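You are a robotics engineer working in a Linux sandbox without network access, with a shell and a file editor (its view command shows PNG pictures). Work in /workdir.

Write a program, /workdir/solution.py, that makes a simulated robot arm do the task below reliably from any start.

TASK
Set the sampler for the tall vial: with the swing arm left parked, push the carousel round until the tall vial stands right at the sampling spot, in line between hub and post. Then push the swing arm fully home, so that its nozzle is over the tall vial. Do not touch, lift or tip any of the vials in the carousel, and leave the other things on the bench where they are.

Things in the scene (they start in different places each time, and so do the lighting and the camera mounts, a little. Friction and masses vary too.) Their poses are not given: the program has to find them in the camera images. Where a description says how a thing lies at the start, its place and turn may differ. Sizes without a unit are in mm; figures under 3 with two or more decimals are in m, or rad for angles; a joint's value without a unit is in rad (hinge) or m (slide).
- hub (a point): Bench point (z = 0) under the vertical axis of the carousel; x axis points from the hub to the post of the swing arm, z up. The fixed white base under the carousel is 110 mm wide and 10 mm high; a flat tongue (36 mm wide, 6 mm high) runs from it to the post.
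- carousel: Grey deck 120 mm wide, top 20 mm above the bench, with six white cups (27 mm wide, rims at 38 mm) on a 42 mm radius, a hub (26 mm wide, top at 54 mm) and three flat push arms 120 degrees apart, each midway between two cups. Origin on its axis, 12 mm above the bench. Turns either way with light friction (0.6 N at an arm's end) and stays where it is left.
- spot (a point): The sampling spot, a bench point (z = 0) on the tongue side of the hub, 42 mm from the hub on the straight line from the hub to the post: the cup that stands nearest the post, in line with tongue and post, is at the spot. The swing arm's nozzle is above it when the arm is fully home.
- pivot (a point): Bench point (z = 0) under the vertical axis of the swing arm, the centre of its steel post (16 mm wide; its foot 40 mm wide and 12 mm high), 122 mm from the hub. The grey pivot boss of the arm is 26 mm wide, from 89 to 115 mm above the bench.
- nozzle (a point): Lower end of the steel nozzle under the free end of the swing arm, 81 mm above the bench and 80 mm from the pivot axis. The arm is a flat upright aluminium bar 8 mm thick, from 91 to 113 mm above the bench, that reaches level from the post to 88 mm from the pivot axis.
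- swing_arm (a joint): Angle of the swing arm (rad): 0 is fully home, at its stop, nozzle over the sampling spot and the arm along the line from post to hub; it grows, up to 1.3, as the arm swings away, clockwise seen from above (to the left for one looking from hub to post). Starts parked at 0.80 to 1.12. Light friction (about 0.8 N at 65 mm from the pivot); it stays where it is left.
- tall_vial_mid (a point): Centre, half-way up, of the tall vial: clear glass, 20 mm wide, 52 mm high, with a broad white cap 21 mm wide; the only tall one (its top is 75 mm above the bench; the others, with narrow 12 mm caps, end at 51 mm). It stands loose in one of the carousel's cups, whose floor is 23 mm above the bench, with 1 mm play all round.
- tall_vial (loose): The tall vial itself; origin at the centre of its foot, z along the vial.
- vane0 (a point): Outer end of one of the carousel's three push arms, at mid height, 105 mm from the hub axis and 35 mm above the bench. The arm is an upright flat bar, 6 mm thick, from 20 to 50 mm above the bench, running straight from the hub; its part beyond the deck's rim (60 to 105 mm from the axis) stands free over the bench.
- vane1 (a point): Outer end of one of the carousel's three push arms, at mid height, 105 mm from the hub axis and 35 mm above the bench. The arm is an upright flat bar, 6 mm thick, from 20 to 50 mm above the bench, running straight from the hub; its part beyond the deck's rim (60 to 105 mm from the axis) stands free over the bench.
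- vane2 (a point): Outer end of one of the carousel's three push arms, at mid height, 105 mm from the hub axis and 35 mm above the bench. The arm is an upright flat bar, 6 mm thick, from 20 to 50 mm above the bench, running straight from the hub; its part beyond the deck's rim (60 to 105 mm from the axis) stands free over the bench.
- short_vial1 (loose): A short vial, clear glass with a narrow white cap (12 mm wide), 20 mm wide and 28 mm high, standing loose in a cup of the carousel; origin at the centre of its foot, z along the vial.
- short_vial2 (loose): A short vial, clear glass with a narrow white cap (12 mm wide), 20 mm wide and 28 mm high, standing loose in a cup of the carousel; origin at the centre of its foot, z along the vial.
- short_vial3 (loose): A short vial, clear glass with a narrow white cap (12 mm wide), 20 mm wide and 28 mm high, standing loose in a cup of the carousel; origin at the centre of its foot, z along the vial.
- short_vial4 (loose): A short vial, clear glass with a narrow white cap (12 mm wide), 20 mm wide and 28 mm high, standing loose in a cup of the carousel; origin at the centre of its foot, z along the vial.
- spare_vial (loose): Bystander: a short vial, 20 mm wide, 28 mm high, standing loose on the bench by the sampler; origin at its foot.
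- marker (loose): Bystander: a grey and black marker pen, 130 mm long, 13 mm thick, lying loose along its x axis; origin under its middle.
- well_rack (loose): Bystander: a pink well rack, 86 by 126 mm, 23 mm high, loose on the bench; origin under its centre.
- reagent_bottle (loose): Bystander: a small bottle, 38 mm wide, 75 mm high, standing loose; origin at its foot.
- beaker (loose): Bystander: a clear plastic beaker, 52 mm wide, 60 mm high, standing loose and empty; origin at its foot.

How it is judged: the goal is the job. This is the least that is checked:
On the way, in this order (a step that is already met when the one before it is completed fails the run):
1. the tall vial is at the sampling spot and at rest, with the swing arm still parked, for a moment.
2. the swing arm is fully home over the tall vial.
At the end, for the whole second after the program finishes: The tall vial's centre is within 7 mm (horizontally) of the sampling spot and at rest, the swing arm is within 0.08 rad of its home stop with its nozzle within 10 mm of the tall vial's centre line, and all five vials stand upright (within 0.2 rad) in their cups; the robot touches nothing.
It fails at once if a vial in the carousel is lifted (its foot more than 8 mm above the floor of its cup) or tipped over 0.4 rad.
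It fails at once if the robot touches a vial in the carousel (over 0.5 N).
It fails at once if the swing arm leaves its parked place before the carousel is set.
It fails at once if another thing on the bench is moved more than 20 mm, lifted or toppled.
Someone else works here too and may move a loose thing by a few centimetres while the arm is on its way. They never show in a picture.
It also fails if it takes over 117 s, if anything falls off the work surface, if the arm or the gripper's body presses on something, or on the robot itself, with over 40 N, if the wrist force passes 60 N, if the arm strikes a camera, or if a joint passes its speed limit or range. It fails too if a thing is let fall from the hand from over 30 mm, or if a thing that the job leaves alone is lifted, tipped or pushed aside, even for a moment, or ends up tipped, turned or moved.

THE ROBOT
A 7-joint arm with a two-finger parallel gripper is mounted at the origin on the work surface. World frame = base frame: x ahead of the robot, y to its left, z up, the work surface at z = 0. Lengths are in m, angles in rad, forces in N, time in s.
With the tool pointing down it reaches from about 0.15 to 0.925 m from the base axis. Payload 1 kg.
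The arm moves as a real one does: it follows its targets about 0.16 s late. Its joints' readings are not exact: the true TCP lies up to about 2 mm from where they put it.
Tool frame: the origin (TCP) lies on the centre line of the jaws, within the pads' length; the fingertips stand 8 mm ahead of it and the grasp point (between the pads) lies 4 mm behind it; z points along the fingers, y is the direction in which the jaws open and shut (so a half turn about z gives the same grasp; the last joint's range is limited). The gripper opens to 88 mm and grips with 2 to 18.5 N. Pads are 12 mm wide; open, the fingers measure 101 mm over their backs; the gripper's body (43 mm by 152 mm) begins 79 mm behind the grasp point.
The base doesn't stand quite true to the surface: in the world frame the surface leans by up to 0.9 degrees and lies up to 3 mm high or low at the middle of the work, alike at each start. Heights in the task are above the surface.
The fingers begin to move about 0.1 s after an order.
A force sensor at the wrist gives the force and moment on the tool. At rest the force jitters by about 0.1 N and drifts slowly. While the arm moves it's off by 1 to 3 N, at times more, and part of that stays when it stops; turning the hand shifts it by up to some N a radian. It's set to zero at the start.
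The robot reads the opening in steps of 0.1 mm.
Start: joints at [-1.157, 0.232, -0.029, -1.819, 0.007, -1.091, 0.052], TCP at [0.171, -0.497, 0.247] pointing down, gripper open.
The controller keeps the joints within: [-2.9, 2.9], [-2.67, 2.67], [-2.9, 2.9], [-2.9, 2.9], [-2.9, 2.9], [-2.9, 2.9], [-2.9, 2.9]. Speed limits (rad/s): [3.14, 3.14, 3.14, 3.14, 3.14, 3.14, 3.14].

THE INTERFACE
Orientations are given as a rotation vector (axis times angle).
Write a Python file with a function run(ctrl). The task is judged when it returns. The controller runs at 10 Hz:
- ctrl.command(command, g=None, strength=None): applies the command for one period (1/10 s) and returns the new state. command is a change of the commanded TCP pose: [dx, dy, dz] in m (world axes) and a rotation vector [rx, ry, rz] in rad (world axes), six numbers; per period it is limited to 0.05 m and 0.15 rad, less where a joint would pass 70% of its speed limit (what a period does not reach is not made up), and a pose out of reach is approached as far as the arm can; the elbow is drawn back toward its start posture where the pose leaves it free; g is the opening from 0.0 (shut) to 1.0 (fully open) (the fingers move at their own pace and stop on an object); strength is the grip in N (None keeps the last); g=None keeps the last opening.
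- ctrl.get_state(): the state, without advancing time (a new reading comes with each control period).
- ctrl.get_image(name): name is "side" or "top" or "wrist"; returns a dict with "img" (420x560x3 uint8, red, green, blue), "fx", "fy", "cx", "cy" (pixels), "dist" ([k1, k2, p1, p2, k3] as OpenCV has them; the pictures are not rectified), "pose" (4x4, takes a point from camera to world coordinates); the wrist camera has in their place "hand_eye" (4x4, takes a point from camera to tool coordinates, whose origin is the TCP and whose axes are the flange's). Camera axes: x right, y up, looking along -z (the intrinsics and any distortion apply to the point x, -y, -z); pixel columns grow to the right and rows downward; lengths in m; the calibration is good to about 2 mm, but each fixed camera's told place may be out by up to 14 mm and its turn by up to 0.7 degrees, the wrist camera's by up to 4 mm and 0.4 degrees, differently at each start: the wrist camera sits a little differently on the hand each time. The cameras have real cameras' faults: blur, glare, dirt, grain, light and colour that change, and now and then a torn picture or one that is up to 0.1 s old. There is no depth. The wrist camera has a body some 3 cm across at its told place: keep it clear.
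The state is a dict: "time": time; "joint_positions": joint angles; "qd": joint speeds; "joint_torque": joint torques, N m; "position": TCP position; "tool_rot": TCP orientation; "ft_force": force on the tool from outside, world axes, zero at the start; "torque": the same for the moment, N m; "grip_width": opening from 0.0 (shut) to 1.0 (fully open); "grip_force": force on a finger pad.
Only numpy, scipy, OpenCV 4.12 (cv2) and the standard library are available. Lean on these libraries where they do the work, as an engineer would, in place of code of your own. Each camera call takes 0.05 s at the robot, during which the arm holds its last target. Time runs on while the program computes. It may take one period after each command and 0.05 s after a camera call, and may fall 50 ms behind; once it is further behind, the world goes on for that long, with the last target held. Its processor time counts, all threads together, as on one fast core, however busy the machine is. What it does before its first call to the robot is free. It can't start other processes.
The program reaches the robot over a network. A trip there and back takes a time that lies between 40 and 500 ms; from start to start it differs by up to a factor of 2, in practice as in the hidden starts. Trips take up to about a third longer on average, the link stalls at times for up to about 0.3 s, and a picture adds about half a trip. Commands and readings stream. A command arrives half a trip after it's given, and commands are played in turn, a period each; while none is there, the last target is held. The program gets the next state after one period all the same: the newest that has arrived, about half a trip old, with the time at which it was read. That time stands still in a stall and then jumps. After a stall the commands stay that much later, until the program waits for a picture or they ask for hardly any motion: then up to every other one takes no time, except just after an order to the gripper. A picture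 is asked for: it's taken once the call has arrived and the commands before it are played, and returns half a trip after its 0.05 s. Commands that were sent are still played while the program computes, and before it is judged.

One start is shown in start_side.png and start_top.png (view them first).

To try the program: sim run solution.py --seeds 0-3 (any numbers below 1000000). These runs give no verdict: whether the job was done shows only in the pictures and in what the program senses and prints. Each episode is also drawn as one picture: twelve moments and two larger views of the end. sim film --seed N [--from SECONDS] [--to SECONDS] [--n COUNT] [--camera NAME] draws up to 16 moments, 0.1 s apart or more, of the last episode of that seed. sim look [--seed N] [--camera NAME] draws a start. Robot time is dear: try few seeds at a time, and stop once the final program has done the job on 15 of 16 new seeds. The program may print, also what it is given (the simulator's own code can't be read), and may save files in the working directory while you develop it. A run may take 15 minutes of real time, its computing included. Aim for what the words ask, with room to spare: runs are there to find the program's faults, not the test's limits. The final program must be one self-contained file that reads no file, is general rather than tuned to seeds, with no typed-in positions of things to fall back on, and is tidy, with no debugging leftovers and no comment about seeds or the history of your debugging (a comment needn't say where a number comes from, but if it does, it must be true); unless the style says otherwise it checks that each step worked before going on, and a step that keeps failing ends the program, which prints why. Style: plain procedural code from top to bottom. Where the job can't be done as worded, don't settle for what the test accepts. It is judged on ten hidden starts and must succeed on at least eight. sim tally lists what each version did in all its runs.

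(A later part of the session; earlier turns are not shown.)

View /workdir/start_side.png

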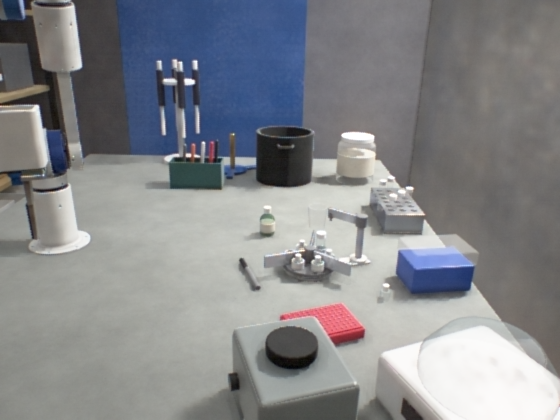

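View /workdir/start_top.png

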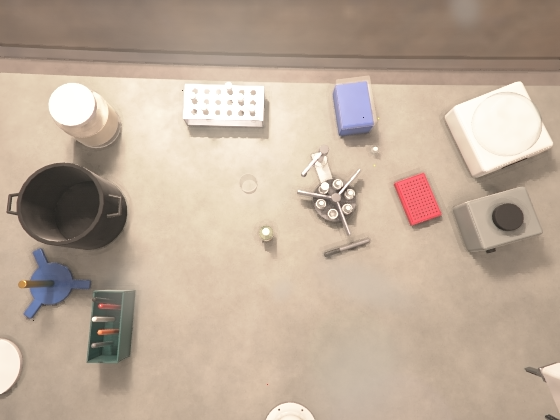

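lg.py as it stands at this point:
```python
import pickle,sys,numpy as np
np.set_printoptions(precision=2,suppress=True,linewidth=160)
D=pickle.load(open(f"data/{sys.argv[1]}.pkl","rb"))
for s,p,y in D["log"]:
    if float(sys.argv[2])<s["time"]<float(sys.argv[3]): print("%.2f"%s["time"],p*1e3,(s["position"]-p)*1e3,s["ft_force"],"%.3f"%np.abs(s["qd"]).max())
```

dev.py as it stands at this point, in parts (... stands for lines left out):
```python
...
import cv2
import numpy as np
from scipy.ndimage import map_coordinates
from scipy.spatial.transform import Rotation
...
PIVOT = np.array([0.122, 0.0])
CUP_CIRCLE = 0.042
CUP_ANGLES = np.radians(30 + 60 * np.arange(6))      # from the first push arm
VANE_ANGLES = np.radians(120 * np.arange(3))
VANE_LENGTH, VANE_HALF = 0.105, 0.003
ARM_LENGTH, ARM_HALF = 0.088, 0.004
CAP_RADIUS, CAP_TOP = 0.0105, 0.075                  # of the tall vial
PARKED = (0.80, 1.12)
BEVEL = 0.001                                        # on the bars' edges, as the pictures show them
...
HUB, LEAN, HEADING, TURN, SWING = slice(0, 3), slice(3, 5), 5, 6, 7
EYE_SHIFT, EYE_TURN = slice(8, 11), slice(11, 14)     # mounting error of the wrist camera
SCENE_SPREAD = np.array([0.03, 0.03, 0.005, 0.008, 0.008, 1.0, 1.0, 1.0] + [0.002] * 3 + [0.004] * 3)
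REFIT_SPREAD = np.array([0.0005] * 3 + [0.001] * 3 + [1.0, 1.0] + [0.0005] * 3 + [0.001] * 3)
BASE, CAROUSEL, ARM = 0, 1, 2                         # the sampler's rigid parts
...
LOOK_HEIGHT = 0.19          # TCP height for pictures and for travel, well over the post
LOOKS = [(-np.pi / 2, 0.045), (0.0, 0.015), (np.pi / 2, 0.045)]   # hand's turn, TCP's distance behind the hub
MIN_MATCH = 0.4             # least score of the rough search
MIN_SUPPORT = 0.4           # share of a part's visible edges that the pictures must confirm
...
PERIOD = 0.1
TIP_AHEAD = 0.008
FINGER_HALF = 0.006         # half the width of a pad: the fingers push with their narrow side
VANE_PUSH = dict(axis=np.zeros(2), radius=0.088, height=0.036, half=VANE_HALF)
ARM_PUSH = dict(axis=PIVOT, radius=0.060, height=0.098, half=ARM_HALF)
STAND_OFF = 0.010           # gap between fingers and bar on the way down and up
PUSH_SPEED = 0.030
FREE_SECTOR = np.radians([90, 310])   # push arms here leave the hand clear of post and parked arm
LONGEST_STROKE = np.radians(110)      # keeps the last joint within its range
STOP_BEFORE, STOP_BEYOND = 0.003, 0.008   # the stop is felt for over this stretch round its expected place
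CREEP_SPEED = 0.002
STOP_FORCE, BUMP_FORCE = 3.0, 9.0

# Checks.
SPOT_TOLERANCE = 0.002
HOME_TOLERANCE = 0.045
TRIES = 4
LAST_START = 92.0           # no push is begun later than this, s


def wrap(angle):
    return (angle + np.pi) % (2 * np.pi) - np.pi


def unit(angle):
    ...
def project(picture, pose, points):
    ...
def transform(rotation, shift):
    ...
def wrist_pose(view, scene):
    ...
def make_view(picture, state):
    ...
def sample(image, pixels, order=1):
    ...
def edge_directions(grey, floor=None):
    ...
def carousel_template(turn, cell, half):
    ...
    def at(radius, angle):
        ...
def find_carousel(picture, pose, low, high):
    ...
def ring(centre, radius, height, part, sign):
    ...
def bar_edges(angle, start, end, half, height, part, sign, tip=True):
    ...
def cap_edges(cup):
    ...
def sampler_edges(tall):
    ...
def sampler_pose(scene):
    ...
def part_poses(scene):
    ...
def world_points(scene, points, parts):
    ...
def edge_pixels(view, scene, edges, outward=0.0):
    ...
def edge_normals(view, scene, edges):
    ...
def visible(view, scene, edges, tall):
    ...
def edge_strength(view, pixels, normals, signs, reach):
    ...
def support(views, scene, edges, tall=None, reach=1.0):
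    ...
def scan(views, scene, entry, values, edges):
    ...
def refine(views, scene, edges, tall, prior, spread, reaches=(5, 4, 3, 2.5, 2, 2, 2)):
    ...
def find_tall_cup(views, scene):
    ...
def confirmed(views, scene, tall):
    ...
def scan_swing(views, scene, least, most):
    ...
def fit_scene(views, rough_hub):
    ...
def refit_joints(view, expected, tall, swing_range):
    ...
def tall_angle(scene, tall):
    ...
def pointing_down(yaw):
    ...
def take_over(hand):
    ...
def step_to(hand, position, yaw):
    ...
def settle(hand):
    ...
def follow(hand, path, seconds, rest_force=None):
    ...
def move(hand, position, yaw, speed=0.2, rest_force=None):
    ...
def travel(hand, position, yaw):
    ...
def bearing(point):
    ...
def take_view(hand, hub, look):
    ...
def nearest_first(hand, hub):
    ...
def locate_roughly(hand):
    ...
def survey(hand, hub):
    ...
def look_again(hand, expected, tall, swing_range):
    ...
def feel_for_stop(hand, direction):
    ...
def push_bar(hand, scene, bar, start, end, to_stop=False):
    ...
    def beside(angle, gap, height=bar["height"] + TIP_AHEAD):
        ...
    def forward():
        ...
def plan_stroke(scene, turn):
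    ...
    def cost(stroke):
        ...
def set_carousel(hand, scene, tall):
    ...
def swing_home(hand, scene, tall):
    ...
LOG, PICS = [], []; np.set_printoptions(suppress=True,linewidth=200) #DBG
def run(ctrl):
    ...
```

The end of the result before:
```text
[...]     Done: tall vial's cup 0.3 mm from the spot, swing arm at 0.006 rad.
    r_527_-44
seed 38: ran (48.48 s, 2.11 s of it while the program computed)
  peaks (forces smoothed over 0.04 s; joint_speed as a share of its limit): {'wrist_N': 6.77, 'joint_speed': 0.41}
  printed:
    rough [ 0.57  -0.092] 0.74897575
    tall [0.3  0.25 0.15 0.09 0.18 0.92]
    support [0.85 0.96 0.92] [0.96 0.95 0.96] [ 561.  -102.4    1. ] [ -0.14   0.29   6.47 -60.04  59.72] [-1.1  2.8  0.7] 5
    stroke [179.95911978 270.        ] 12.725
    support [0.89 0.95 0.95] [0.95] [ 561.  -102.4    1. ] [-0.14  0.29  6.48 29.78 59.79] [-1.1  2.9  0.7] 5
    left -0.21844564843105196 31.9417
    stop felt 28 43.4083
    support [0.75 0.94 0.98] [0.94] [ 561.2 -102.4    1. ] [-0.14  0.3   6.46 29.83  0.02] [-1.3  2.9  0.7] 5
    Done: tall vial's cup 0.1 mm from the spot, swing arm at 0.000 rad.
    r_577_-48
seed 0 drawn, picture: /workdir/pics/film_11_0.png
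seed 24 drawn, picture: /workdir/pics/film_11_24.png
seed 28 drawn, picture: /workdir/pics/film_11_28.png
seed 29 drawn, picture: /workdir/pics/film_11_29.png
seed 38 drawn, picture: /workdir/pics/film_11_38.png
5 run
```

```bash
cd /workdir; sim film --seed 24 --from 17 --to 30 --n 12 --camera wrist;  sim film --seed 24 --from 17 --to 46 --n 16 --camera side; python3 lg.py r_572_-15 16 28 | awk 'NR%4==0'
```

View /workdir/pics/film_11_24.png

```text
picture: /workdir/pics/part_1_24.png
picture: /workdir/pics/part_2_24.png
16.37 [519.68 -74.11 189.62] [14.48 -9.18 -0.39] [ 0.58  0.63 -1.06] 1.242
16.76 [508.38 -66.17 189.58] [13.91 -8.74 -0.33] [-1.02 -0.68 -0.09] 1.250
17.18 [499.23 -59.75 189.55] [11.21 -6.82 -0.26] [-0.09 -0.65 -0.08] 1.109
17.54 [493.29 -55.58 189.53] [ 8.55 -4.94 -0.22] [ 0.28  0.7  -0.21] 0.867
17.97 [491.23 -54.13 189.52] [ 3.9  -1.58 -0.21] [ 0.87 -0.26  0.04] 0.487
18.38 [491.23 -54.13 189.52] [ 0.62  0.13 -0.07] [-0.34  0.46 -0.62] 0.088
18.77 [491.32 -54.19 187.6 ] [-0.05 -0.04  1.94] [ 0.3   0.29 -0.02] 0.077
19.18 [491.29 -54.19 147.29] [ 0.19  0.03 40.42] [0.13 0.55 0.25] 0.080
19.56 [491.25 -54.2   92.22] [ 0.08  0.02 59.65] [ 0.07  2.1  -0.58] 0.307
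19.98 [491.24 -54.2   74.87] [-0.37  0.03 20.2 ] [0.45 0.22 0.46] 0.245
20.36 [491.24 -54.21  61.8 ] [ 0.04  0.09 13.69] [-0.08 -0.25  0.12] 0.041
20.77 [491.24 -54.22  46.06] [-0.04  0.08 16.86] [0.29 0.22 0.11] 0.097
21.12 [491.24 -54.22  43.52] [-0.18  0.05  5.29] [-0.3   0.55 -0.09] 0.073
21.57 [491.24 -54.22  43.52] [-0.06  0.03  0.06] [ 0.12  0.26 -0.16] 0.012
21.92 [491.01 -58.1   43.52] [-0.07  3.93 -0.55] [-0.28  0.3  -0.1 ] 0.019
22.34 [490.65 -64.2   43.53] [ 0.36  8.83 -0.2 ] [0.35 0.51 0.32] 0.038
22.71 [490.37 -66.08  43.53] [ 0.29  3.83 -0.05] [ 0.69  0.73 -0.11] 0.045
23.17 [489.76 -71.66  43.53] [ 0.57  6.67 -0.04] [0.19 0.54 0.14] 0.062
23.57 [489.54 -80.69  43.54] [ 0.21 11.45 -0.04] [-0.7   1.44  0.39] 0.166
23.98 [490.66 -92.63  43.54] [-1.39 14.92 -0.09] [-0.47  1.06  0.44] 0.268
24.31 [ 494.11 -106.58   43.55] [-4.39 20.01 -0.19] [0.62 1.03 0.44] 0.337
24.77 [ 500.57 -121.23   43.56] [-8.95 19.96  0.08] [-0.23  0.73  0.29] 0.412
25.12 [ 510.09 -135.13   43.57] [-14.03  20.67   0.44] [-0.4   0.97 -0.08] 0.449
25.55 [ 522.08 -146.97   43.58] [-17.4   17.     0.52] [-0.28 -0.39 -0.13] 0.466
25.97 [ 535.36 -155.92   43.58] [-19.13  12.42   0.6 ] [-1.01  0.33 -0.22] 0.455
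26.35 [ 548.47 -161.79   43.59] [-19.87   8.39   0.67] [-1.49 -0.35  0.35] 0.425
26.78 [ 560.03 -165.02   43.59] [-17.03   3.84   0.73] [-0.21 -0.76  0.15] 0.372
27.17 [ 568.95 -166.4    43.59] [-14.26   1.15   0.77] [-1.33 -0.85  0.46] 0.311
27.57 [ 574.55 -166.79   43.59] [-8.81 -0.27  0.26] [-0.95 -0.23  0.43] 0.236
27.94 [ 576.45 -166.84   43.59] [-3.82  0.76 -0.13] [-1.06 -1.6   0.16] 0.161
```

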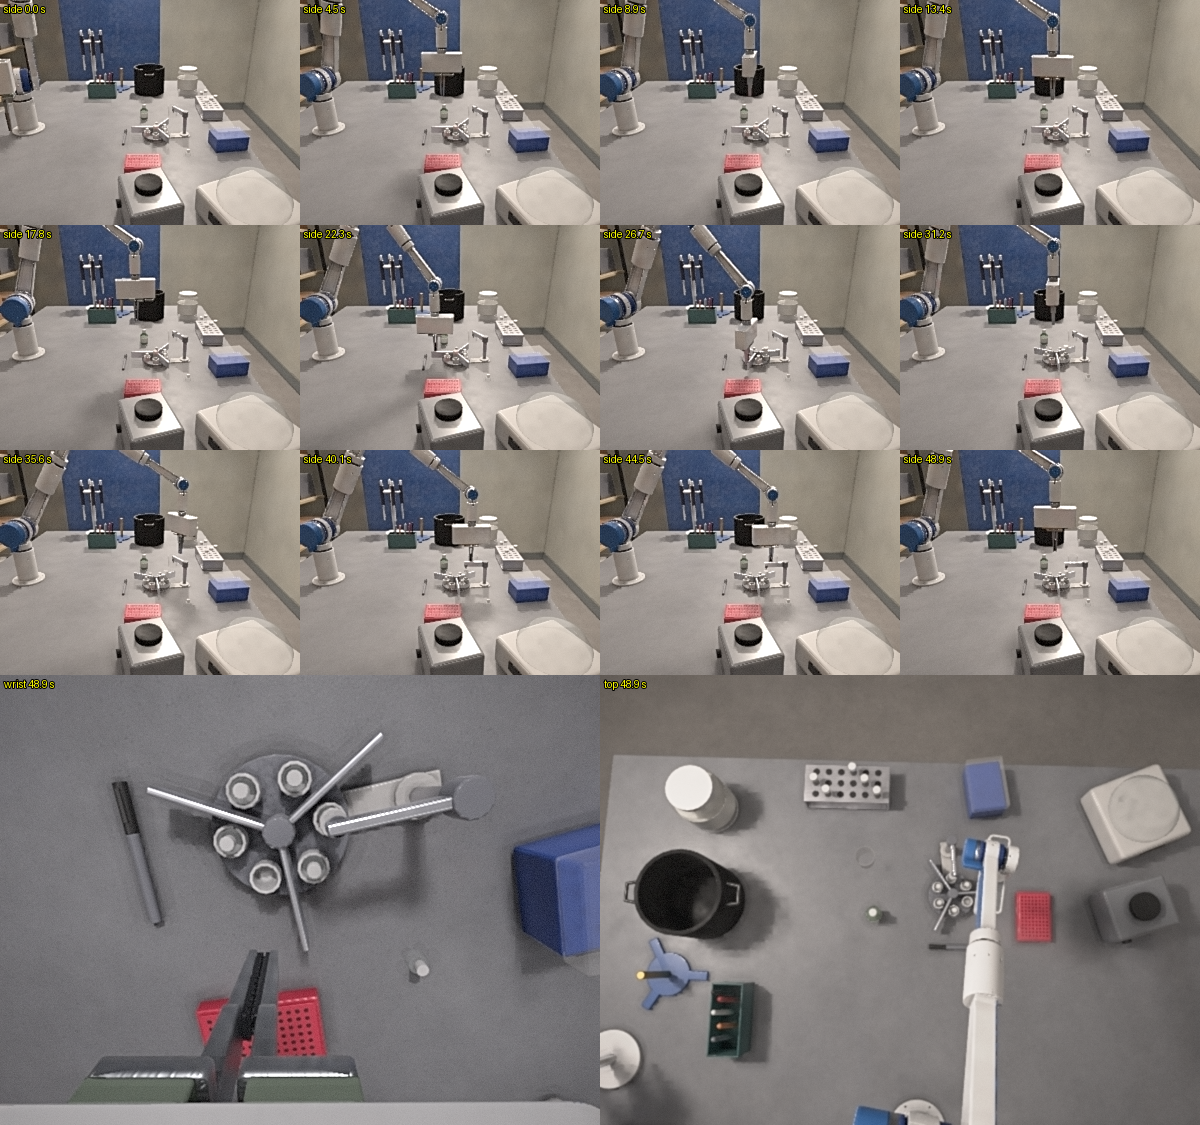

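View /workdir/pics/part_1_24.png

```bash
cd /workdir; (cat dev.py; cat <<'E'
_push=push_bar; N=[0]
def push_bar(hand,scene,bar,start,end,to_stop=False):
    N[0]+=1
    if N[0]==1: end=start-np.sign(end-start)*0.15
    if N[0]==2: end-=np.sign(end-start)*0.07
    if to_stop and N[0]<50: N[0]=50; end-=0.25
    return _push(hand,scene,bar,start,end,to_stop)
E
) > fault.py; sim run fault.py --seeds 3
```

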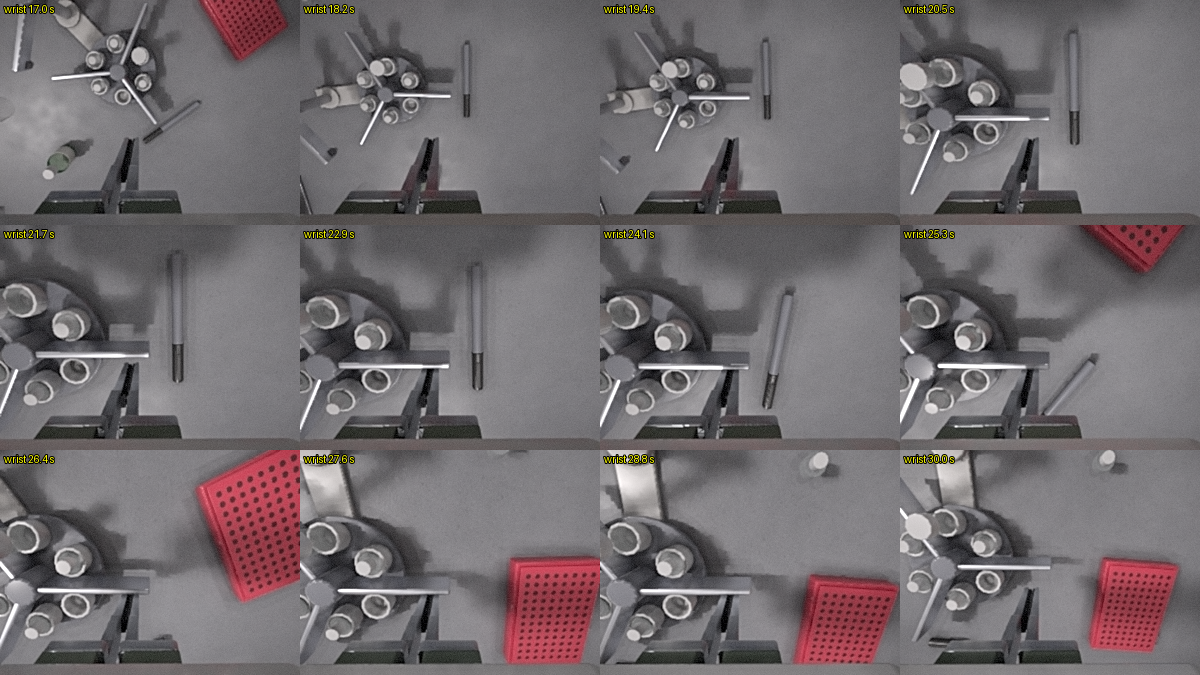

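```text
seed 3: ran (82.65 s, 2.69 s of it while the program computed)
  peaks (forces smoothed over 0.04 s; joint_speed as a share of its limit): {'wrist_N': 5.24, 'joint_speed': 0.43}
  printed:
    rough [0.542 0.04 ] 0.78987235
    tall [0.99 0.11 0.17 0.26 0.29 0.27]
    support [0.93 0.96 0.98] [0.95 0.97 0.96] [539.6  48.8   0.9] [-0.11  0.19 -5.46 53.33 52.76] [-0.2  0.9  0.1] 0
    stroke [293.32602923 210.        ] 12.1583
    tall [0.37 0.5  0.99 0.02 0.06 0.14]
    support [0.97 0.97 0.99] [0.97] [539.6  49.    0.9] [ -0.11   0.19  -5.45 -58.26  52.72] [0.  0.9 0.2] 2
    left 91.73643942336865 25.0917
    stroke [301.73643942 210.        ] 25.0917
    support [0.9  0.97 0.99] [0.97] [539.6  48.9   0.9] [  -0.11    0.2    -5.45 -146.68   52.87] [-0.   0.8  0.1] 2
    left 3.319413199073148 39.9167
    stroke [213.3194132 210.       ] 39.9167
    support [0.9  0.97 0.99] [0.97] [539.6  48.9   0.9] [  -0.11    0.2    -5.45 -150.72   52.84] [-0.   0.8  0.1] 2
    left -0.7200588291858276 50.9833
    The push did not feel as it should; drawing back to look.
    support [0.91 0.93 0.98] [0.93] [540.   48.8   0.8] [  -0.12    0.21   -5.44 -150.66    7.33] [-0.4  0.9  0.2] 2
    stop felt 30 77.75
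    support [0.9  0.95 0.98] [0.95] [539.7  48.8   0.8] [  -0.13    0.21   -5.44 -150.64    0.47] [-0.1  0.9  0.2] 2
    Done: tall vial's cup 0.5 mm from the spot, swing arm at 0.008 rad.
    r_538_84
seed 3 drawn, picture: /workdir/pics/film_12_3.png
1 run
```

```bash
cd /workdir; grep -v '#DBG' dev.py | sed 's/^LAST_START = 92.0/LAST_START = 88.0/' > solution.py; python3 -m pyflakes solution.py 2>&1 | head; awk 'length>120' solution.py; cat solution.py
```

```text
                inside = [sample(view["grey"], edge_pixels(view, scene, edges, -depth)) for depth in (0.003, 0.005, 0.008)]
"""Set the sampler for the tall vial.

The top camera finds the carousel roughly. An edge model of the sampler is then fitted to
wrist pictures from several sides. The shut fingers push a carousel arm round until the tall
vial is at the spot, then push the swing arm to its stop. Each push is checked by a new look.

Sampler frame: origin on the bench under the hub, x towards the post, z up. Units: m, rad, N.
"""
import cv2
import numpy as np
from scipy.ndimage import map_coordinates
from scipy.spatial.transform import Rotation

# The sampler, from the task's description.
PIVOT = np.array([0.122, 0.0])
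CUP_CIRCLE = 0.042
CUP_ANGLES = np.radians(30 + 60 * np.arange(6))      # from the first push arm
VANE_ANGLES = np.radians(120 * np.arange(3))
VANE_LENGTH, VANE_HALF = 0.105, 0.003
ARM_LENGTH, ARM_HALF = 0.088, 0.004
CAP_RADIUS, CAP_TOP = 0.0105, 0.075                  # of the tall vial
PARKED = (0.80, 1.12)
BEVEL = 0.001                                        # on the bars' edges, as the pictures show them

# The fitted scene is one vector; these name its entries.
HUB, LEAN, HEADING, TURN, SWING = slice(0, 3), slice(3, 5), 5, 6, 7
EYE_SHIFT, EYE_TURN = slice(8, 11), slice(11, 14)     # mounting error of the wrist camera
SCENE_SPREAD = np.array([0.03, 0.03, 0.005, 0.008, 0.008, 1.0, 1.0, 1.0] + [0.002] * 3 + [0.004] * 3)
REFIT_SPREAD = np.array([0.0005] * 3 + [0.001] * 3 + [1.0, 1.0] + [0.0005] * 3 + [0.001] * 3)
BASE, CAROUSEL, ARM = 0, 1, 2                         # the sampler's rigid parts

# Looking.
LOOK_HEIGHT = 0.19          # TCP height for pictures and for travel, well over the post
LOOKS = [(-np.pi / 2, 0.045), (0.0, 0.015), (np.pi / 2, 0.045)]   # hand's turn, TCP's distance behind the hub
MIN_MATCH = 0.4             # least score of the rough search
MIN_SUPPORT = 0.4           # share of a part's visible edges that the pictures must confirm

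# Pushing. Heights are of the fingertips over the bench.
PERIOD = 0.1
TIP_AHEAD = 0.008
FINGER_HALF = 0.006         # half the width of a pad: the fingers push with their narrow side
VANE_PUSH = dict(axis=np.zeros(2), radius=0.088, height=0.036, half=VANE_HALF)
ARM_PUSH = dict(axis=PIVOT, radius=0.060, height=0.098, half=ARM_HALF)
STAND_OFF = 0.010           # gap between fingers and bar on the way down and up
PUSH_SPEED = 0.030
FREE_SECTOR = np.radians([90, 310])   # push arms here leave the hand clear of post and parked arm
LONGEST_STROKE = np.radians(110)      # keeps the last joint within its range
STOP_BEFORE, STOP_BEYOND = 0.003, 0.008   # the stop is felt for over this stretch round its expected place
CREEP_SPEED = 0.002
STOP_FORCE, BUMP_FORCE = 3.0, 9.0

# Checks.
SPOT_TOLERANCE = 0.002
HOME_TOLERANCE = 0.045
TRIES = 4
LAST_START = 88.0           # no push is begun later than this, s


def wrap(angle):
    return (angle + np.pi) % (2 * np.pi) - np.pi


def unit(angle):
    return np.stack([np.cos(angle), np.sin(angle)], axis=-1)


# ---------------------------------------------------------------- cameras

def project(picture, pose, points):
    """Pixels of world points, for a camera at the given pose."""
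    local = (points - pose[:3, 3]) @ pose[:3, :3]
    x, y = -local[..., 0] / local[..., 2], local[..., 1] / local[..., 2]
    k1, k2, p1, p2, k3 = picture["dist"]
    r2 = np.minimum(x * x + y * y, 1.5)
    radial = 1 + r2 * (k1 + r2 * (k2 + r2 * k3))
    u = x * radial + 2 * p1 * x * y + p2 * (r2 + 2 * x * x)
    v = y * radial + 2 * p2 * x * y + p1 * (r2 + 2 * y * y)
    return np.stack([picture["fx"] * u + picture["cx"], picture["fy"] * v + picture["cy"]], axis=-1)


def transform(rotation, shift):
    matrix = np.eye(4)
    matrix[:3, :3], matrix[:3, 3] = rotation.as_matrix(), shift
    return matrix


def wrist_pose(view, scene):
    return view["tool"] @ view["hand_eye"] @ transform(Rotation.from_rotvec(scene[EYE_TURN]), scene[EYE_SHIFT])


def make_view(picture, state):
    """A wrist picture with its tool pose, grey levels, gradients and a mask without the hand."""
    view = dict(picture, tool=transform(Rotation.from_rotvec(state["tool_rot"]), state["position"]))
    grey = cv2.medianBlur(cv2.cvtColor(picture["img"], cv2.COLOR_RGB2GRAY), 3).astype(np.float32)
    view["grey"] = cv2.GaussianBlur(grey, (0, 0), 0.6)
    view["gx"] = cv2.Sobel(view["grey"], cv2.CV_32F, 1, 0) / 8
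    view["gy"] = cv2.Sobel(view["grey"], cv2.CV_32F, 0, 1) / 8
    view["floor"] = 1.0 + 2.5 * np.median(np.hypot(view["gx"], view["gy"]))
    mask = np.zeros(grey.shape, np.uint8)
    mask[4:-4, 4:-4] = 1
    fingers = [(0.010, 0.012, 0.010), (0.016, 0.022, -0.060)]
    body = [(0.024, 0.050, -0.055), (0.0, 0.076, -0.083)]
    for sections in (fingers, body):
        corners = np.array([(sx * x, sy * y, z) for x, y, z in sections for sx in (0, 1) for sy in (-1, 1)])
        outline = cv2.convexHull(project(picture, picture["hand_eye"], corners).astype(np.int32))
        cv2.fillConvexPoly(mask, outline, 0)
    view["mask"] = mask
    return view


def sample(image, pixels, order=1):
    return map_coordinates(image, [pixels[..., 1], pixels[..., 0]], order=order)


# ---------------------------------------------------------------- rough search for the carousel

def edge_directions(grey, floor=None):
    """Doubled-angle edge field: the same for light-on-dark and dark-on-light edges."""
    grey = cv2.GaussianBlur(grey.astype(np.float32), (0, 0), 0.8)
    gx, gy = cv2.Sobel(grey, cv2.CV_32F, 1, 0) / 8, cv2.Sobel(grey, cv2.CV_32F, 0, 1) / 8
    power = gx * gx + gy * gy
    if floor is None:
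        floor = 1.5 + 2 * np.sqrt(np.median(power))
    return (np.dstack([gx * gx - gy * gy, 2 * gx * gy]) / (power + floor ** 2)[..., None]).astype(np.float32)


def carousel_template(turn, cell, half):
    """Edge field of the carousel seen from straight above."""
    fine = 4
    canvas = np.full((fine * (2 * half + 1),) * 2, 100, np.uint8)
    scale = fine / cell

    def at(radius, angle):
        return tuple(int(round(c)) for c in (len(canvas) - 1) / 2 + scale * radius * unit(angle))

    cv2.circle(canvas, at(0, 0), int(scale * 0.060), 40, -1)
    for angle in turn + CUP_ANGLES:
        cv2.circle(canvas, at(CUP_CIRCLE, angle), int(scale * 0.0135), 200, -1)
    for angle in turn + VANE_ANGLES:
        cv2.line(canvas, at(0.013, angle), at(VANE_LENGTH - VANE_HALF, angle), 200, int(scale * 2 * VANE_HALF))
    return edge_directions(cv2.resize(canvas, None, fx=1 / fine, fy=1 / fine, interpolation=cv2.INTER_AREA), 12)


def find_carousel(picture, pose, low, high):
    """Best match in a rectangle of the bench: hub (x, y), world angle of a push arm, score."""
    cell, half = 0.002, 56
    xs, ys = (np.arange(a - half * cell, b + half * cell, cell) for a, b in zip(low, high))
    x, y = np.meshgrid(xs, ys)
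    pixels = project(picture, pose, np.dstack([x, y, np.full_like(x, 0.042)])).astype(np.float32)
    grey = cv2.cvtColor(picture["img"], cv2.COLOR_RGB2GRAY)
    field = edge_directions(cv2.remap(grey, pixels, None, cv2.INTER_CUBIC, borderMode=cv2.BORDER_REPLICATE))
    matches = []
    for turn in np.radians(np.arange(0, 120, 4)):
        template = carousel_template(turn, cell, half)
        _, score, _, (col, row) = cv2.minMaxLoc(cv2.matchTemplate(field, template, cv2.TM_CCORR))
        matches.append((np.array([xs[col + half], ys[row + half]]), turn, score / np.sum(template ** 2)))
    return max(matches, key=lambda match: match[2])


# ---------------------------------------------------------------- edge model of the sampler

def ring(centre, radius, height, part, sign):
    """Edge rows: point, outward normal, part, and sign (1 if the inside is the lighter, else 0)."""
    normal = unit(np.linspace(0, 2 * np.pi, int(2 * np.pi * radius / 0.003), endpoint=False))
    return np.array([[*(centre + radius * n), height, *n, 0, part, sign] for n in normal])


def bar_edges(angle, start, end, half, height, part, sign, tip=True):
    """Edge rows round the top of a bar that points away from its part's axis."""
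    along, across = unit(angle), unit(angle + np.pi / 2)
    rows = [[*(r * along + side * half * across), height, *(side * across), 0, part, sign]
            for r in np.arange(start, end, 0.003) for side in (-1, 1)]
    if tip:
        rows += [[*(end * along + s * half * across), height, *along, 0, part, sign] for s in (-0.4, 0, 0.4)]
    return np.array(rows)


def cap_edges(cup):
    return ring(CUP_CIRCLE * unit(CUP_ANGLES[cup]), CAP_RADIUS, CAP_TOP, CAROUSEL, 1)


def sampler_edges(tall):
    """All edge rows, each in its part's frame; tall is the tall vial's cup, or None if unknown."""
    origin = np.zeros(2)
    rows = [bar_edges(0.0, 0.060, 0.110, 0.018, 0.006, BASE, 1, tip=False),
            ring(PIVOT, 0.020, 0.012, BASE, 0),
            ring(PIVOT, 0.013, 0.115, BASE, 0),
            bar_edges(0.0, 0.016, ARM_LENGTH, ARM_HALF - BEVEL, 0.113, ARM, 0),
            bar_edges(0.0, 0.016, 0.070, ARM_HALF, 0.091 + BEVEL, ARM, 0, tip=False),
            ring(origin, 0.013, 0.054, CAROUSEL, 0)]
    rows += [bar_edges(angle, 0.016, VANE_LENGTH, VANE_HALF - BEVEL, 0.050, CAROUSEL, 0) for angle in VANE_ANGLES]
    rows += [ring(CUP_CIRCLE * unit(angle), 0.0135, 0.038, CAROUSEL, 1) for angle in CUP_ANGLES]
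    if tall is not None:
        rows.append(cap_edges(tall))
    return np.vstack(rows)


def sampler_pose(scene):
    lean = Rotation.from_rotvec([*scene[LEAN], 0])
    return transform(lean * Rotation.from_euler("z", scene[HEADING]), scene[HUB])


def part_poses(scene):
    """Poses of base, carousel and swing arm in the world."""
    base = sampler_pose(scene)
    return np.array([base,
                     base @ transform(Rotation.from_euler("z", scene[TURN]), np.zeros(3)),
                     base @ transform(Rotation.from_euler("z", np.pi - scene[SWING]), [*PIVOT, 0])])


def world_points(scene, points, parts):
    poses = part_poses(scene)[parts.astype(int)]
    return np.einsum("nij,nj->ni", poses[:, :3, :3], points) + poses[:, :3, 3]


def edge_pixels(view, scene, edges, outward=0.0):
    points = world_points(scene, edges[:, :3] + outward * edges[:, 3:6], edges[:, 6])
    return project(view, wrist_pose(view, scene), points)


def edge_normals(view, scene, edges):
    """Pixels of the edge points, and the edges' outward normals in the picture."""
    pixels = edge_pixels(view, scene, edges)
    ahead = edges.copy()
    ahead[:, :2] += 0.001 * edges[:, [4, 3]] * [-1, 1]
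    normals = (edge_pixels(view, scene, ahead) - pixels)[:, ::-1] * [1, -1]
    normals *= np.sign(np.sum(normals * (edge_pixels(view, scene, edges, 0.001) - pixels), axis=1))[:, None]
    return pixels, normals / np.linalg.norm(normals, axis=1, keepdims=True)


def visible(view, scene, edges, tall):
    """Which edge points are in the picture, and hidden neither by the hand nor by the sampler."""
    solids = [(BASE, (0, 0), (0, 0), 0.060, 0.012, 0.020),      # part, axis from, to, radius, z from, to
              (BASE, PIVOT, PIVOT, 0.008, 0.012, 0.089),
              (BASE, PIVOT, PIVOT, 0.013, 0.089, 0.115),
              (ARM, (0, 0), (ARM_LENGTH, 0), ARM_HALF, 0.091, 0.113),
              (CAROUSEL, (0, 0), (0, 0), 0.013, 0.020, 0.054)]
    solids += [(CAROUSEL, (0, 0), VANE_LENGTH * unit(angle), VANE_HALF, 0.020, 0.050) for angle in VANE_ANGLES]
    if tall is not None:
        centre = CUP_CIRCLE * unit(CUP_ANGLES[tall])
        solids.append((CAROUSEL, centre, centre, CAP_RADIUS, 0.040, CAP_TOP))
    camera = wrist_pose(view, scene)
    points = world_points(scene, edges[:, :3], edges[:, 6])
    seen = sample(view["mask"], project(view, camera, points), order=0) > 0
    poses = part_poses(scene)
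    for part, start, end, radius, bottom, top in solids:
        rotation, shift = poses[part][:3, :3], poses[part][:3, 3]
        local, eye = (points - shift) @ rotation, (camera[:3, 3] - shift) @ rotation
        heights = np.linspace(bottom, top, 8)[:, None]
        crossing = local[:, :2] + ((heights - local[:, 2]) / (eye[2] - local[:, 2]))[..., None] * (eye - local)[:, :2]
        axis = np.subtract(end, start)
        along = np.clip((crossing - start) @ axis / max(axis @ axis, 1e-12), 0, 1)
        inside = np.linalg.norm(crossing - start - along[..., None] * axis, axis=-1) < radius + 0.001
        seen &= ~np.any(inside & (heights > local[:, 2] + 0.001), axis=0)
    return seen


def edge_strength(view, pixels, normals, signs, reach):
    """Offsets along each normal, and the picture's gradient there that agrees with the edge."""
    offsets = np.arange(-reach, reach + 0.1, 0.5)
    spots = pixels[:, None] + offsets[:, None] * normals[:, None]
    gx, gy = sample(view["gx"], spots), sample(view["gy"], spots)
    inward = -(gx * normals[:, :1] + gy * normals[:, 1:])
    agreeing = np.where(signs[:, None] > 0, np.maximum(inward, 0), np.abs(inward))
    return offsets, agreeing * (inward ** 2 / (gx * gx + gy * gy + 1e-6)) ** 2


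def support(views, scene, edges, tall=None, reach=1.0):
    """How far the pictures confirm these edges, from 0 to 1."""
    votes = []
    for view in views:
        shown = edges[visible(view, scene, edges, tall)]
        if len(shown):
            strength = edge_strength(view, *edge_normals(view, scene, shown), shown[:, 7], reach)[1].max(axis=1)
            votes.extend(strength ** 2 / (strength ** 2 + view["floor"] ** 2))
    return np.sum(votes) / max(len(votes), 0.3 * len(edges) * len(views))


def scan(views, scene, entry, values, edges):
    """The scene with one entry set to the value that the pictures support best."""
    trials = np.tile(scene, (len(values), 1))
    trials[:, entry] = values
    scores = []
    for trial in trials:
        strengths = [edge_strength(view, *edge_normals(view, trial, edges), edges[:, 7], 1.5)[1].max(axis=1)
                     / view["floor"] for view in views]
        scores.append(np.sum(np.square(strengths) / (np.square(strengths) + 4)))
    return trials[np.argmax(scores)]


def refine(views, scene, edges, tall, prior, spread, reaches=(5, 4, 3, 2.5, 2, 2, 2)):
    """Pull the model's edges onto the pictures' edges by reweighted Gauss-Newton steps."""
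    scene = scene.copy()
    shown = [edges[visible(view, scene, edges, tall)] for view in views]
    for reach in reaches:
        rows, misses = [np.diag(1 / spread)], [(prior - scene) / spread]
        for view, own in zip(views, shown):
            pixels, normals = edge_normals(view, scene, own)
            offsets, strength = edge_strength(view, pixels, normals, own[:, 7], reach + 0.5)
            before, middle, after = strength[:, :-2], strength[:, 1:-1], strength[:, 2:]
            peaks = (middle > before) & (middle >= after)
            places = offsets[1:-1] + 0.25 * (after - before) / np.maximum(2 * middle - before - after, 1e-6)
            merit = peaks * middle / (middle + 2 * view["floor"]) / (1 + (places / (0.6 * reach)) ** 2)
            best = np.arange(len(own)), merit.argmax(axis=1)
            weight = 0.7 * merit[best]
            slopes = [np.sum((edge_pixels(view, scene + step, own) - pixels) * normals, axis=1) / 1e-5
                      for step in 1e-5 * np.eye(len(scene))]
            rows.append(np.transpose(slopes) * weight[:, None])
            misses.append(places[best] * weight)
        scene += np.linalg.lstsq(np.vstack(rows), np.concatenate(misses), rcond=None)[0]
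    return scene


def find_tall_cup(views, scene):
    """The cup with a broad white cap high over it, or None if no cup stands out."""
    scores = []
    for cup in range(6):
        edges = cap_edges(cup)
        discs = []
        for view in views:
            if visible(view, scene, edges, None).mean() > 0.5:
                inside = [sample(view["grey"], edge_pixels(view, scene, edges, -depth)) for depth in (0.003, 0.005, 0.008)]
                discs.append(np.percentile(inside, 15) / np.percentile(view["grey"], 99.5))
        scores.append(support(views, scene, edges, reach=1.5) * np.mean(discs) if discs else 0.0)
    second, first = np.argsort(scores)[-2:]
    return int(first) if scores[first] > 1.25 * scores[second] else None


def confirmed(views, scene, tall):
    """Whether the pictures bear out every part of the fitted scene."""
    edges = sampler_edges(tall)
    parts = [edges[edges[:, 6] == part] for part in (BASE, CAROUSEL, ARM)]
    return (all(support(views, scene, part, tall) > MIN_SUPPORT for part in parts)
            and all(support([view], scene, parts[CAROUSEL], tall) > MIN_SUPPORT for view in views))


def scan_swing(views, scene, least, most):
    edges = sampler_edges(None)
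    return scan(views, scene, SWING, np.arange(least - 0.06, most + 0.06, 0.01), edges[edges[:, 6] == ARM])


def fit_scene(views, rough_hub):
    """Fit the whole scene to a first set of views: (scene, tall cup), or None if it is doubtful."""
    scene = np.zeros(len(SCENE_SPREAD))
    matches = [find_carousel(view, wrist_pose(view, scene), rough_hub - 0.05, rough_hub + 0.05) for view in views]
    scene[:2] = np.median([match[0] for match in matches], axis=0)
    scene[TURN] = np.angle(sum(score * np.exp(3j * turn) for _, turn, score in matches)) / 3
    prior = scene.copy()
    edges = sampler_edges(None)
    scene = refine(views, scene, edges[edges[:, 6] == CAROUSEL], None, prior, SCENE_SPREAD, (7, 6, 5, 4, 3, 2.5, 2))
    scene = scan(views, scene, HEADING, np.radians(np.arange(-180, 180)), edges[edges[:, 6] == BASE])
    scene[TURN] -= scene[HEADING]
    scene = scan_swing(views, scene, *PARKED)
    tall = find_tall_cup(views, scene)
    if tall is None:
        return None
    prior[HEADING:SWING + 1] = scene[HEADING:SWING + 1]
    scene = refine(views, scene, sampler_edges(tall), tall, prior, SCENE_SPREAD)
    return (scene, tall) if confirmed(views, scene, tall) else None


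def refit_joints(view, expected, tall, swing_range):
    """Measure carousel and swing arm anew in one view: (scene, tall cup), or None if it is doubtful."""
    edges = sampler_edges(tall)
    turns = expected[TURN] + np.radians(np.arange(-60, 60))
    scene = scan([view], expected, TURN, turns, edges[edges[:, 6] == CAROUSEL])
    scene = scan_swing([view], scene, *swing_range)
    if abs(scene[TURN] - expected[TURN]) > np.radians(5):     # track of the cups may have been lost
        tall = find_tall_cup([view], scene)
        if tall is None:
            return None
    scene = refine([view], scene, sampler_edges(tall), tall, scene, REFIT_SPREAD)
    return (scene, tall) if confirmed([view], scene, tall) else None


def tall_angle(scene, tall):
    """Angle of the tall vial's cup from the spot, about the hub."""
    return wrap(scene[TURN] + CUP_ANGLES[tall])


# ---------------------------------------------------------------- moving the hand

def pointing_down(yaw):
    return Rotation.from_euler("xz", [np.pi, yaw])


def take_over(hand):
    """Take the measured pose of the resting, untouched hand as its commanded pose."""
    hand["position"] = np.array(hand["state"]["position"])
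    hand["rotation"] = Rotation.from_rotvec(hand["state"]["tool_rot"])
    x_axis = hand["rotation"].apply([1, 0, 0])
    hand["yaw"] += wrap(np.arctan2(x_axis[1], x_axis[0]) - hand["yaw"])


def step_to(hand, position, yaw):
    """One control period, with the fingers shut."""
    rotation = pointing_down(yaw)
    change = np.concatenate([position - hand["position"], (rotation * hand["rotation"].inv()).as_rotvec()])
    hand.update(state=hand["ctrl"].command(change, g=0.0), position=position, rotation=rotation, yaw=yaw)


def settle(hand):
    """Hold until fresh readings show the hand at rest on its target; return the force at rest."""
    forces = []
    for _ in range(25):
        last = hand["state"]
        step_to(hand, hand["position"], hand["yaw"])
        state = hand["state"]
        turn_left = (Rotation.from_rotvec(state["tool_rot"]) * hand["rotation"].inv()).magnitude()
        if (turn_left > 0.008 or np.linalg.norm(state["position"] - hand["position"]) > 0.002
                or np.linalg.norm(state["position"] - last["position"]) > 0.0004):
            forces = []
        elif state["time"] > last["time"]:
            forces.append(state["ft_force"])
        if len(forces) == 3:
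            return np.mean(forces, axis=0)
    return np.array(hand["state"]["ft_force"])


def follow(hand, path, seconds, rest_force=None):
    """Follow path(0..1) -> (position, yaw) with a soft start and end. False if it bumps into something."""
    steps = max(int(np.ceil(seconds / PERIOD)), 3)
    for share in 0.5 - 0.5 * np.cos(np.pi * np.arange(1, steps + 1) / steps):
        step_to(hand, *path(share))
        if rest_force is not None and np.linalg.norm(hand["state"]["ft_force"] - rest_force) > BUMP_FORCE:
            return False
    return True


def move(hand, position, yaw, speed=0.2, rest_force=None):
    """Move in a straight line. False if it bumps into something."""
    start, start_yaw = hand["position"], hand["yaw"]
    seconds = max(np.linalg.norm(position - start) / speed, abs(yaw - start_yaw) / 0.85)
    return follow(hand, lambda share: (start + share * (position - start), start_yaw + share * (yaw - start_yaw)),
                  seconds, rest_force)


def travel(hand, position, yaw):
    """Move through free space and check the arrival; return the force at rest."""
    for _ in range(TRIES):
        move(hand, position, yaw)
        rest_force = settle(hand)
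        take_over(hand)
        if np.linalg.norm(hand["position"] - position) < 0.002 and abs(hand["yaw"] - yaw) < 0.02:
            return rest_force
    raise RuntimeError(f"the hand does not reach {np.round(position, 3)}")


def bearing(point):
    return np.arctan2(point[1], point[0])


# ---------------------------------------------------------------- looking

def take_view(hand, hub, look):
    turn, behind = look
    yaw = bearing(hub) + turn
    travel(hand, np.append(hub - behind * unit(yaw), LOOK_HEIGHT), yaw)
    picture = hand["ctrl"].get_image("wrist")
    hand["state"] = hand["ctrl"].get_state()
    return make_view(picture, hand["state"])


def nearest_first(hand, hub):
    return sorted(LOOKS, key=lambda look: abs(bearing(hub) + look[0] - hand["yaw"]))


def locate_roughly(hand):
    """The hub's place according to the top camera."""
    for _ in range(TRIES):
        picture = hand["ctrl"].get_image("top")
        hub, _, score = find_carousel(picture, picture["pose"], (0.25, -0.45), (0.85, 0.45))
        if score > MIN_MATCH:
            return hub
    raise RuntimeError("the top camera does not show the carousel")


def survey(hand, hub):
    """Measure the sampler from three sides: (scene, tall cup)."""
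    for attempt in range(TRIES - 1):
        aim = hub + 0.012 * attempt * unit(2.0 * attempt)      # a new angle on glare and dirt
        fit = fit_scene([take_view(hand, aim, look) for look in nearest_first(hand, aim)], hub)
        if fit is not None:
            return fit
    raise RuntimeError("the wrist pictures do not show the sampler and its tall vial clearly")


def look_again(hand, expected, tall, swing_range):
    """Measure the carousel and the swing arm after a push: (scene, tall cup)."""
    for look in nearest_first(hand, expected[:2]):
        fit = refit_joints(take_view(hand, expected[:2], look), expected, tall, swing_range)
        if fit is not None:
            return fit
    raise RuntimeError("the wrist pictures do not show the sampler clearly after a push")


# ---------------------------------------------------------------- pushing

def feel_for_stop(hand, direction):
    """Creep on until the bar's stop pushes back. False if it is not where it should be."""
    rest_force = settle(hand)
    for _ in range(int((STOP_BEFORE + STOP_BEYOND) / (CREEP_SPEED * PERIOD))):
        step_to(hand, hand["position"] + CREEP_SPEED * PERIOD * direction, hand["yaw"])
        if (rest_force - hand["state"]["ft_force"]) @ direction > STOP_FORCE:
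            return True
    return False


def push_bar(hand, scene, bar, start, end, to_stop=False):
    """Come down beside a bar, push it round from one angle (sampler frame) to another, and rise.

    Returns whether the push felt right: no bump on the way and, if asked for, the stop at its end.
    """
    if hand["state"]["time"] > LAST_START:
        raise RuntimeError("there is no time left for another push")
    frame = sampler_pose(scene)
    sense = np.sign(end - start)
    # Of the two ways to hold the hand across the bar, take the one with the wrist nearer mid-range.
    middle = scene[HEADING] + (start + end) / 2 + np.pi / 2
    yaw_offset = bearing(scene) + wrap(2 * (middle - bearing(scene))) / 2 - (start + end) / 2

    def beside(angle, gap, height=bar["height"] + TIP_AHEAD):
        behind = sense * (bar["half"] + FINGER_HALF + gap) * unit(angle + np.pi / 2)
        place = bar["axis"] + bar["radius"] * unit(angle) - behind
        return (frame @ [*place, height, 1])[:3], angle + yaw_offset

    def forward():
        return np.append(sense * unit(scene[HEADING] + hand["yaw"] - yaw_offset + np.pi / 2), 0)

    gap = STOP_BEFORE if to_stop else 0.0
    seconds = 0.5 + abs(end - start) * bar["radius"] / PUSH_SPEED
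    rest_force = travel(hand, *beside(start, STAND_OFF, LOOK_HEIGHT))
    good = (move(hand, *beside(start, STAND_OFF, bar["height"] + 0.040), 0.1, rest_force)
            and move(hand, *beside(start, STAND_OFF), PUSH_SPEED, rest_force)
            and np.linalg.norm(settle(hand) - rest_force) < BUMP_FORCE)
    if good:
        good = (move(hand, *beside(start, gap), PUSH_SPEED / 2, rest_force)
                and follow(hand, lambda share: beside(start + share * (end - start), gap), seconds, rest_force))
        if good and to_stop:
            good = feel_for_stop(hand, forward())
        elif good:
            settle(hand)
        move(hand, hand["state"]["position"] - STAND_OFF * forward(), hand["yaw"], PUSH_SPEED)
    if not good:
        print("The push did not feel as it should; drawing back to look.")
    move(hand, np.append(hand["position"][:2], LOOK_HEIGHT), hand["yaw"], 0.12)
    return good


def plan_stroke(scene, turn):
    """Start and end angle of the push arm that does most of a turn, and best, within the free sector."""
    low, high = FREE_SECTOR
    turn = np.clip(turn, -LONGEST_STROKE, LONGEST_STROKE)
    strokes = [(start, np.clip(start + turn, low, high))
               for start in (scene[TURN] + VANE_ANGLES) % (2 * np.pi) if low <= start <= high]

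    def cost(stroke):
        start, end = stroke
        return 100 * abs(start + turn - end) - min(min(stroke) - low, high - max(stroke))

    return min(strokes, key=cost)


def set_carousel(hand, scene, tall):
    """Push the carousel until a look shows the tall vial at the spot: (scene, tall cup)."""
    pushes = 0
    while abs(tall_angle(scene, tall)) * CUP_CIRCLE > SPOT_TOLERANCE:
        if pushes == TRIES:
            raise RuntimeError(f"the tall vial stays {tall_angle(scene, tall):.2f} rad from the spot")
        start, end = plan_stroke(scene, -tall_angle(scene, tall))
        push_bar(hand, scene, VANE_PUSH, start, end)
        scene[TURN] += end - start
        scene, tall = look_again(hand, scene, tall, PARKED)
        pushes += 1
    return scene, tall


def swing_home(hand, scene, tall):
    """Push the swing arm until its stop is felt and a look shows it there: (scene, tall cup)."""
    for _ in range(TRIES):
        felt = push_bar(hand, scene, ARM_PUSH, np.pi - max(scene[SWING], 0.01), np.pi, to_stop=True)
        scene, tall = look_again(hand, scene, tall, (0.0, PARKED[1]))
        if felt and scene[SWING] < HOME_TOLERANCE:
            return scene, tall
    raise RuntimeError(f"the swing arm does not seat at its stop (it is seen at {scene[SWING]:.2f} rad)")


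def run(ctrl):
    hand = dict(ctrl=ctrl, state=ctrl.get_state(), yaw=0.0)
    take_over(hand)
    try:
        scene, tall = survey(hand, locate_roughly(hand))
        scene, tall = set_carousel(hand, scene, tall)
        scene, tall = swing_home(hand, scene, tall)
        miss = abs(tall_angle(scene, tall)) * CUP_CIRCLE
        if miss > 2 * SPOT_TOLERANCE:
            raise RuntimeError(f"the tall vial has shifted to {1000 * miss:.1f} mm from the spot")
        print(f"Done: tall vial's cup {1000 * miss:.1f} mm from the spot, swing arm at {scene[SWING]:.3f} rad.")
    except RuntimeError as reason:
        print(f"Stopped: {reason}.")
```

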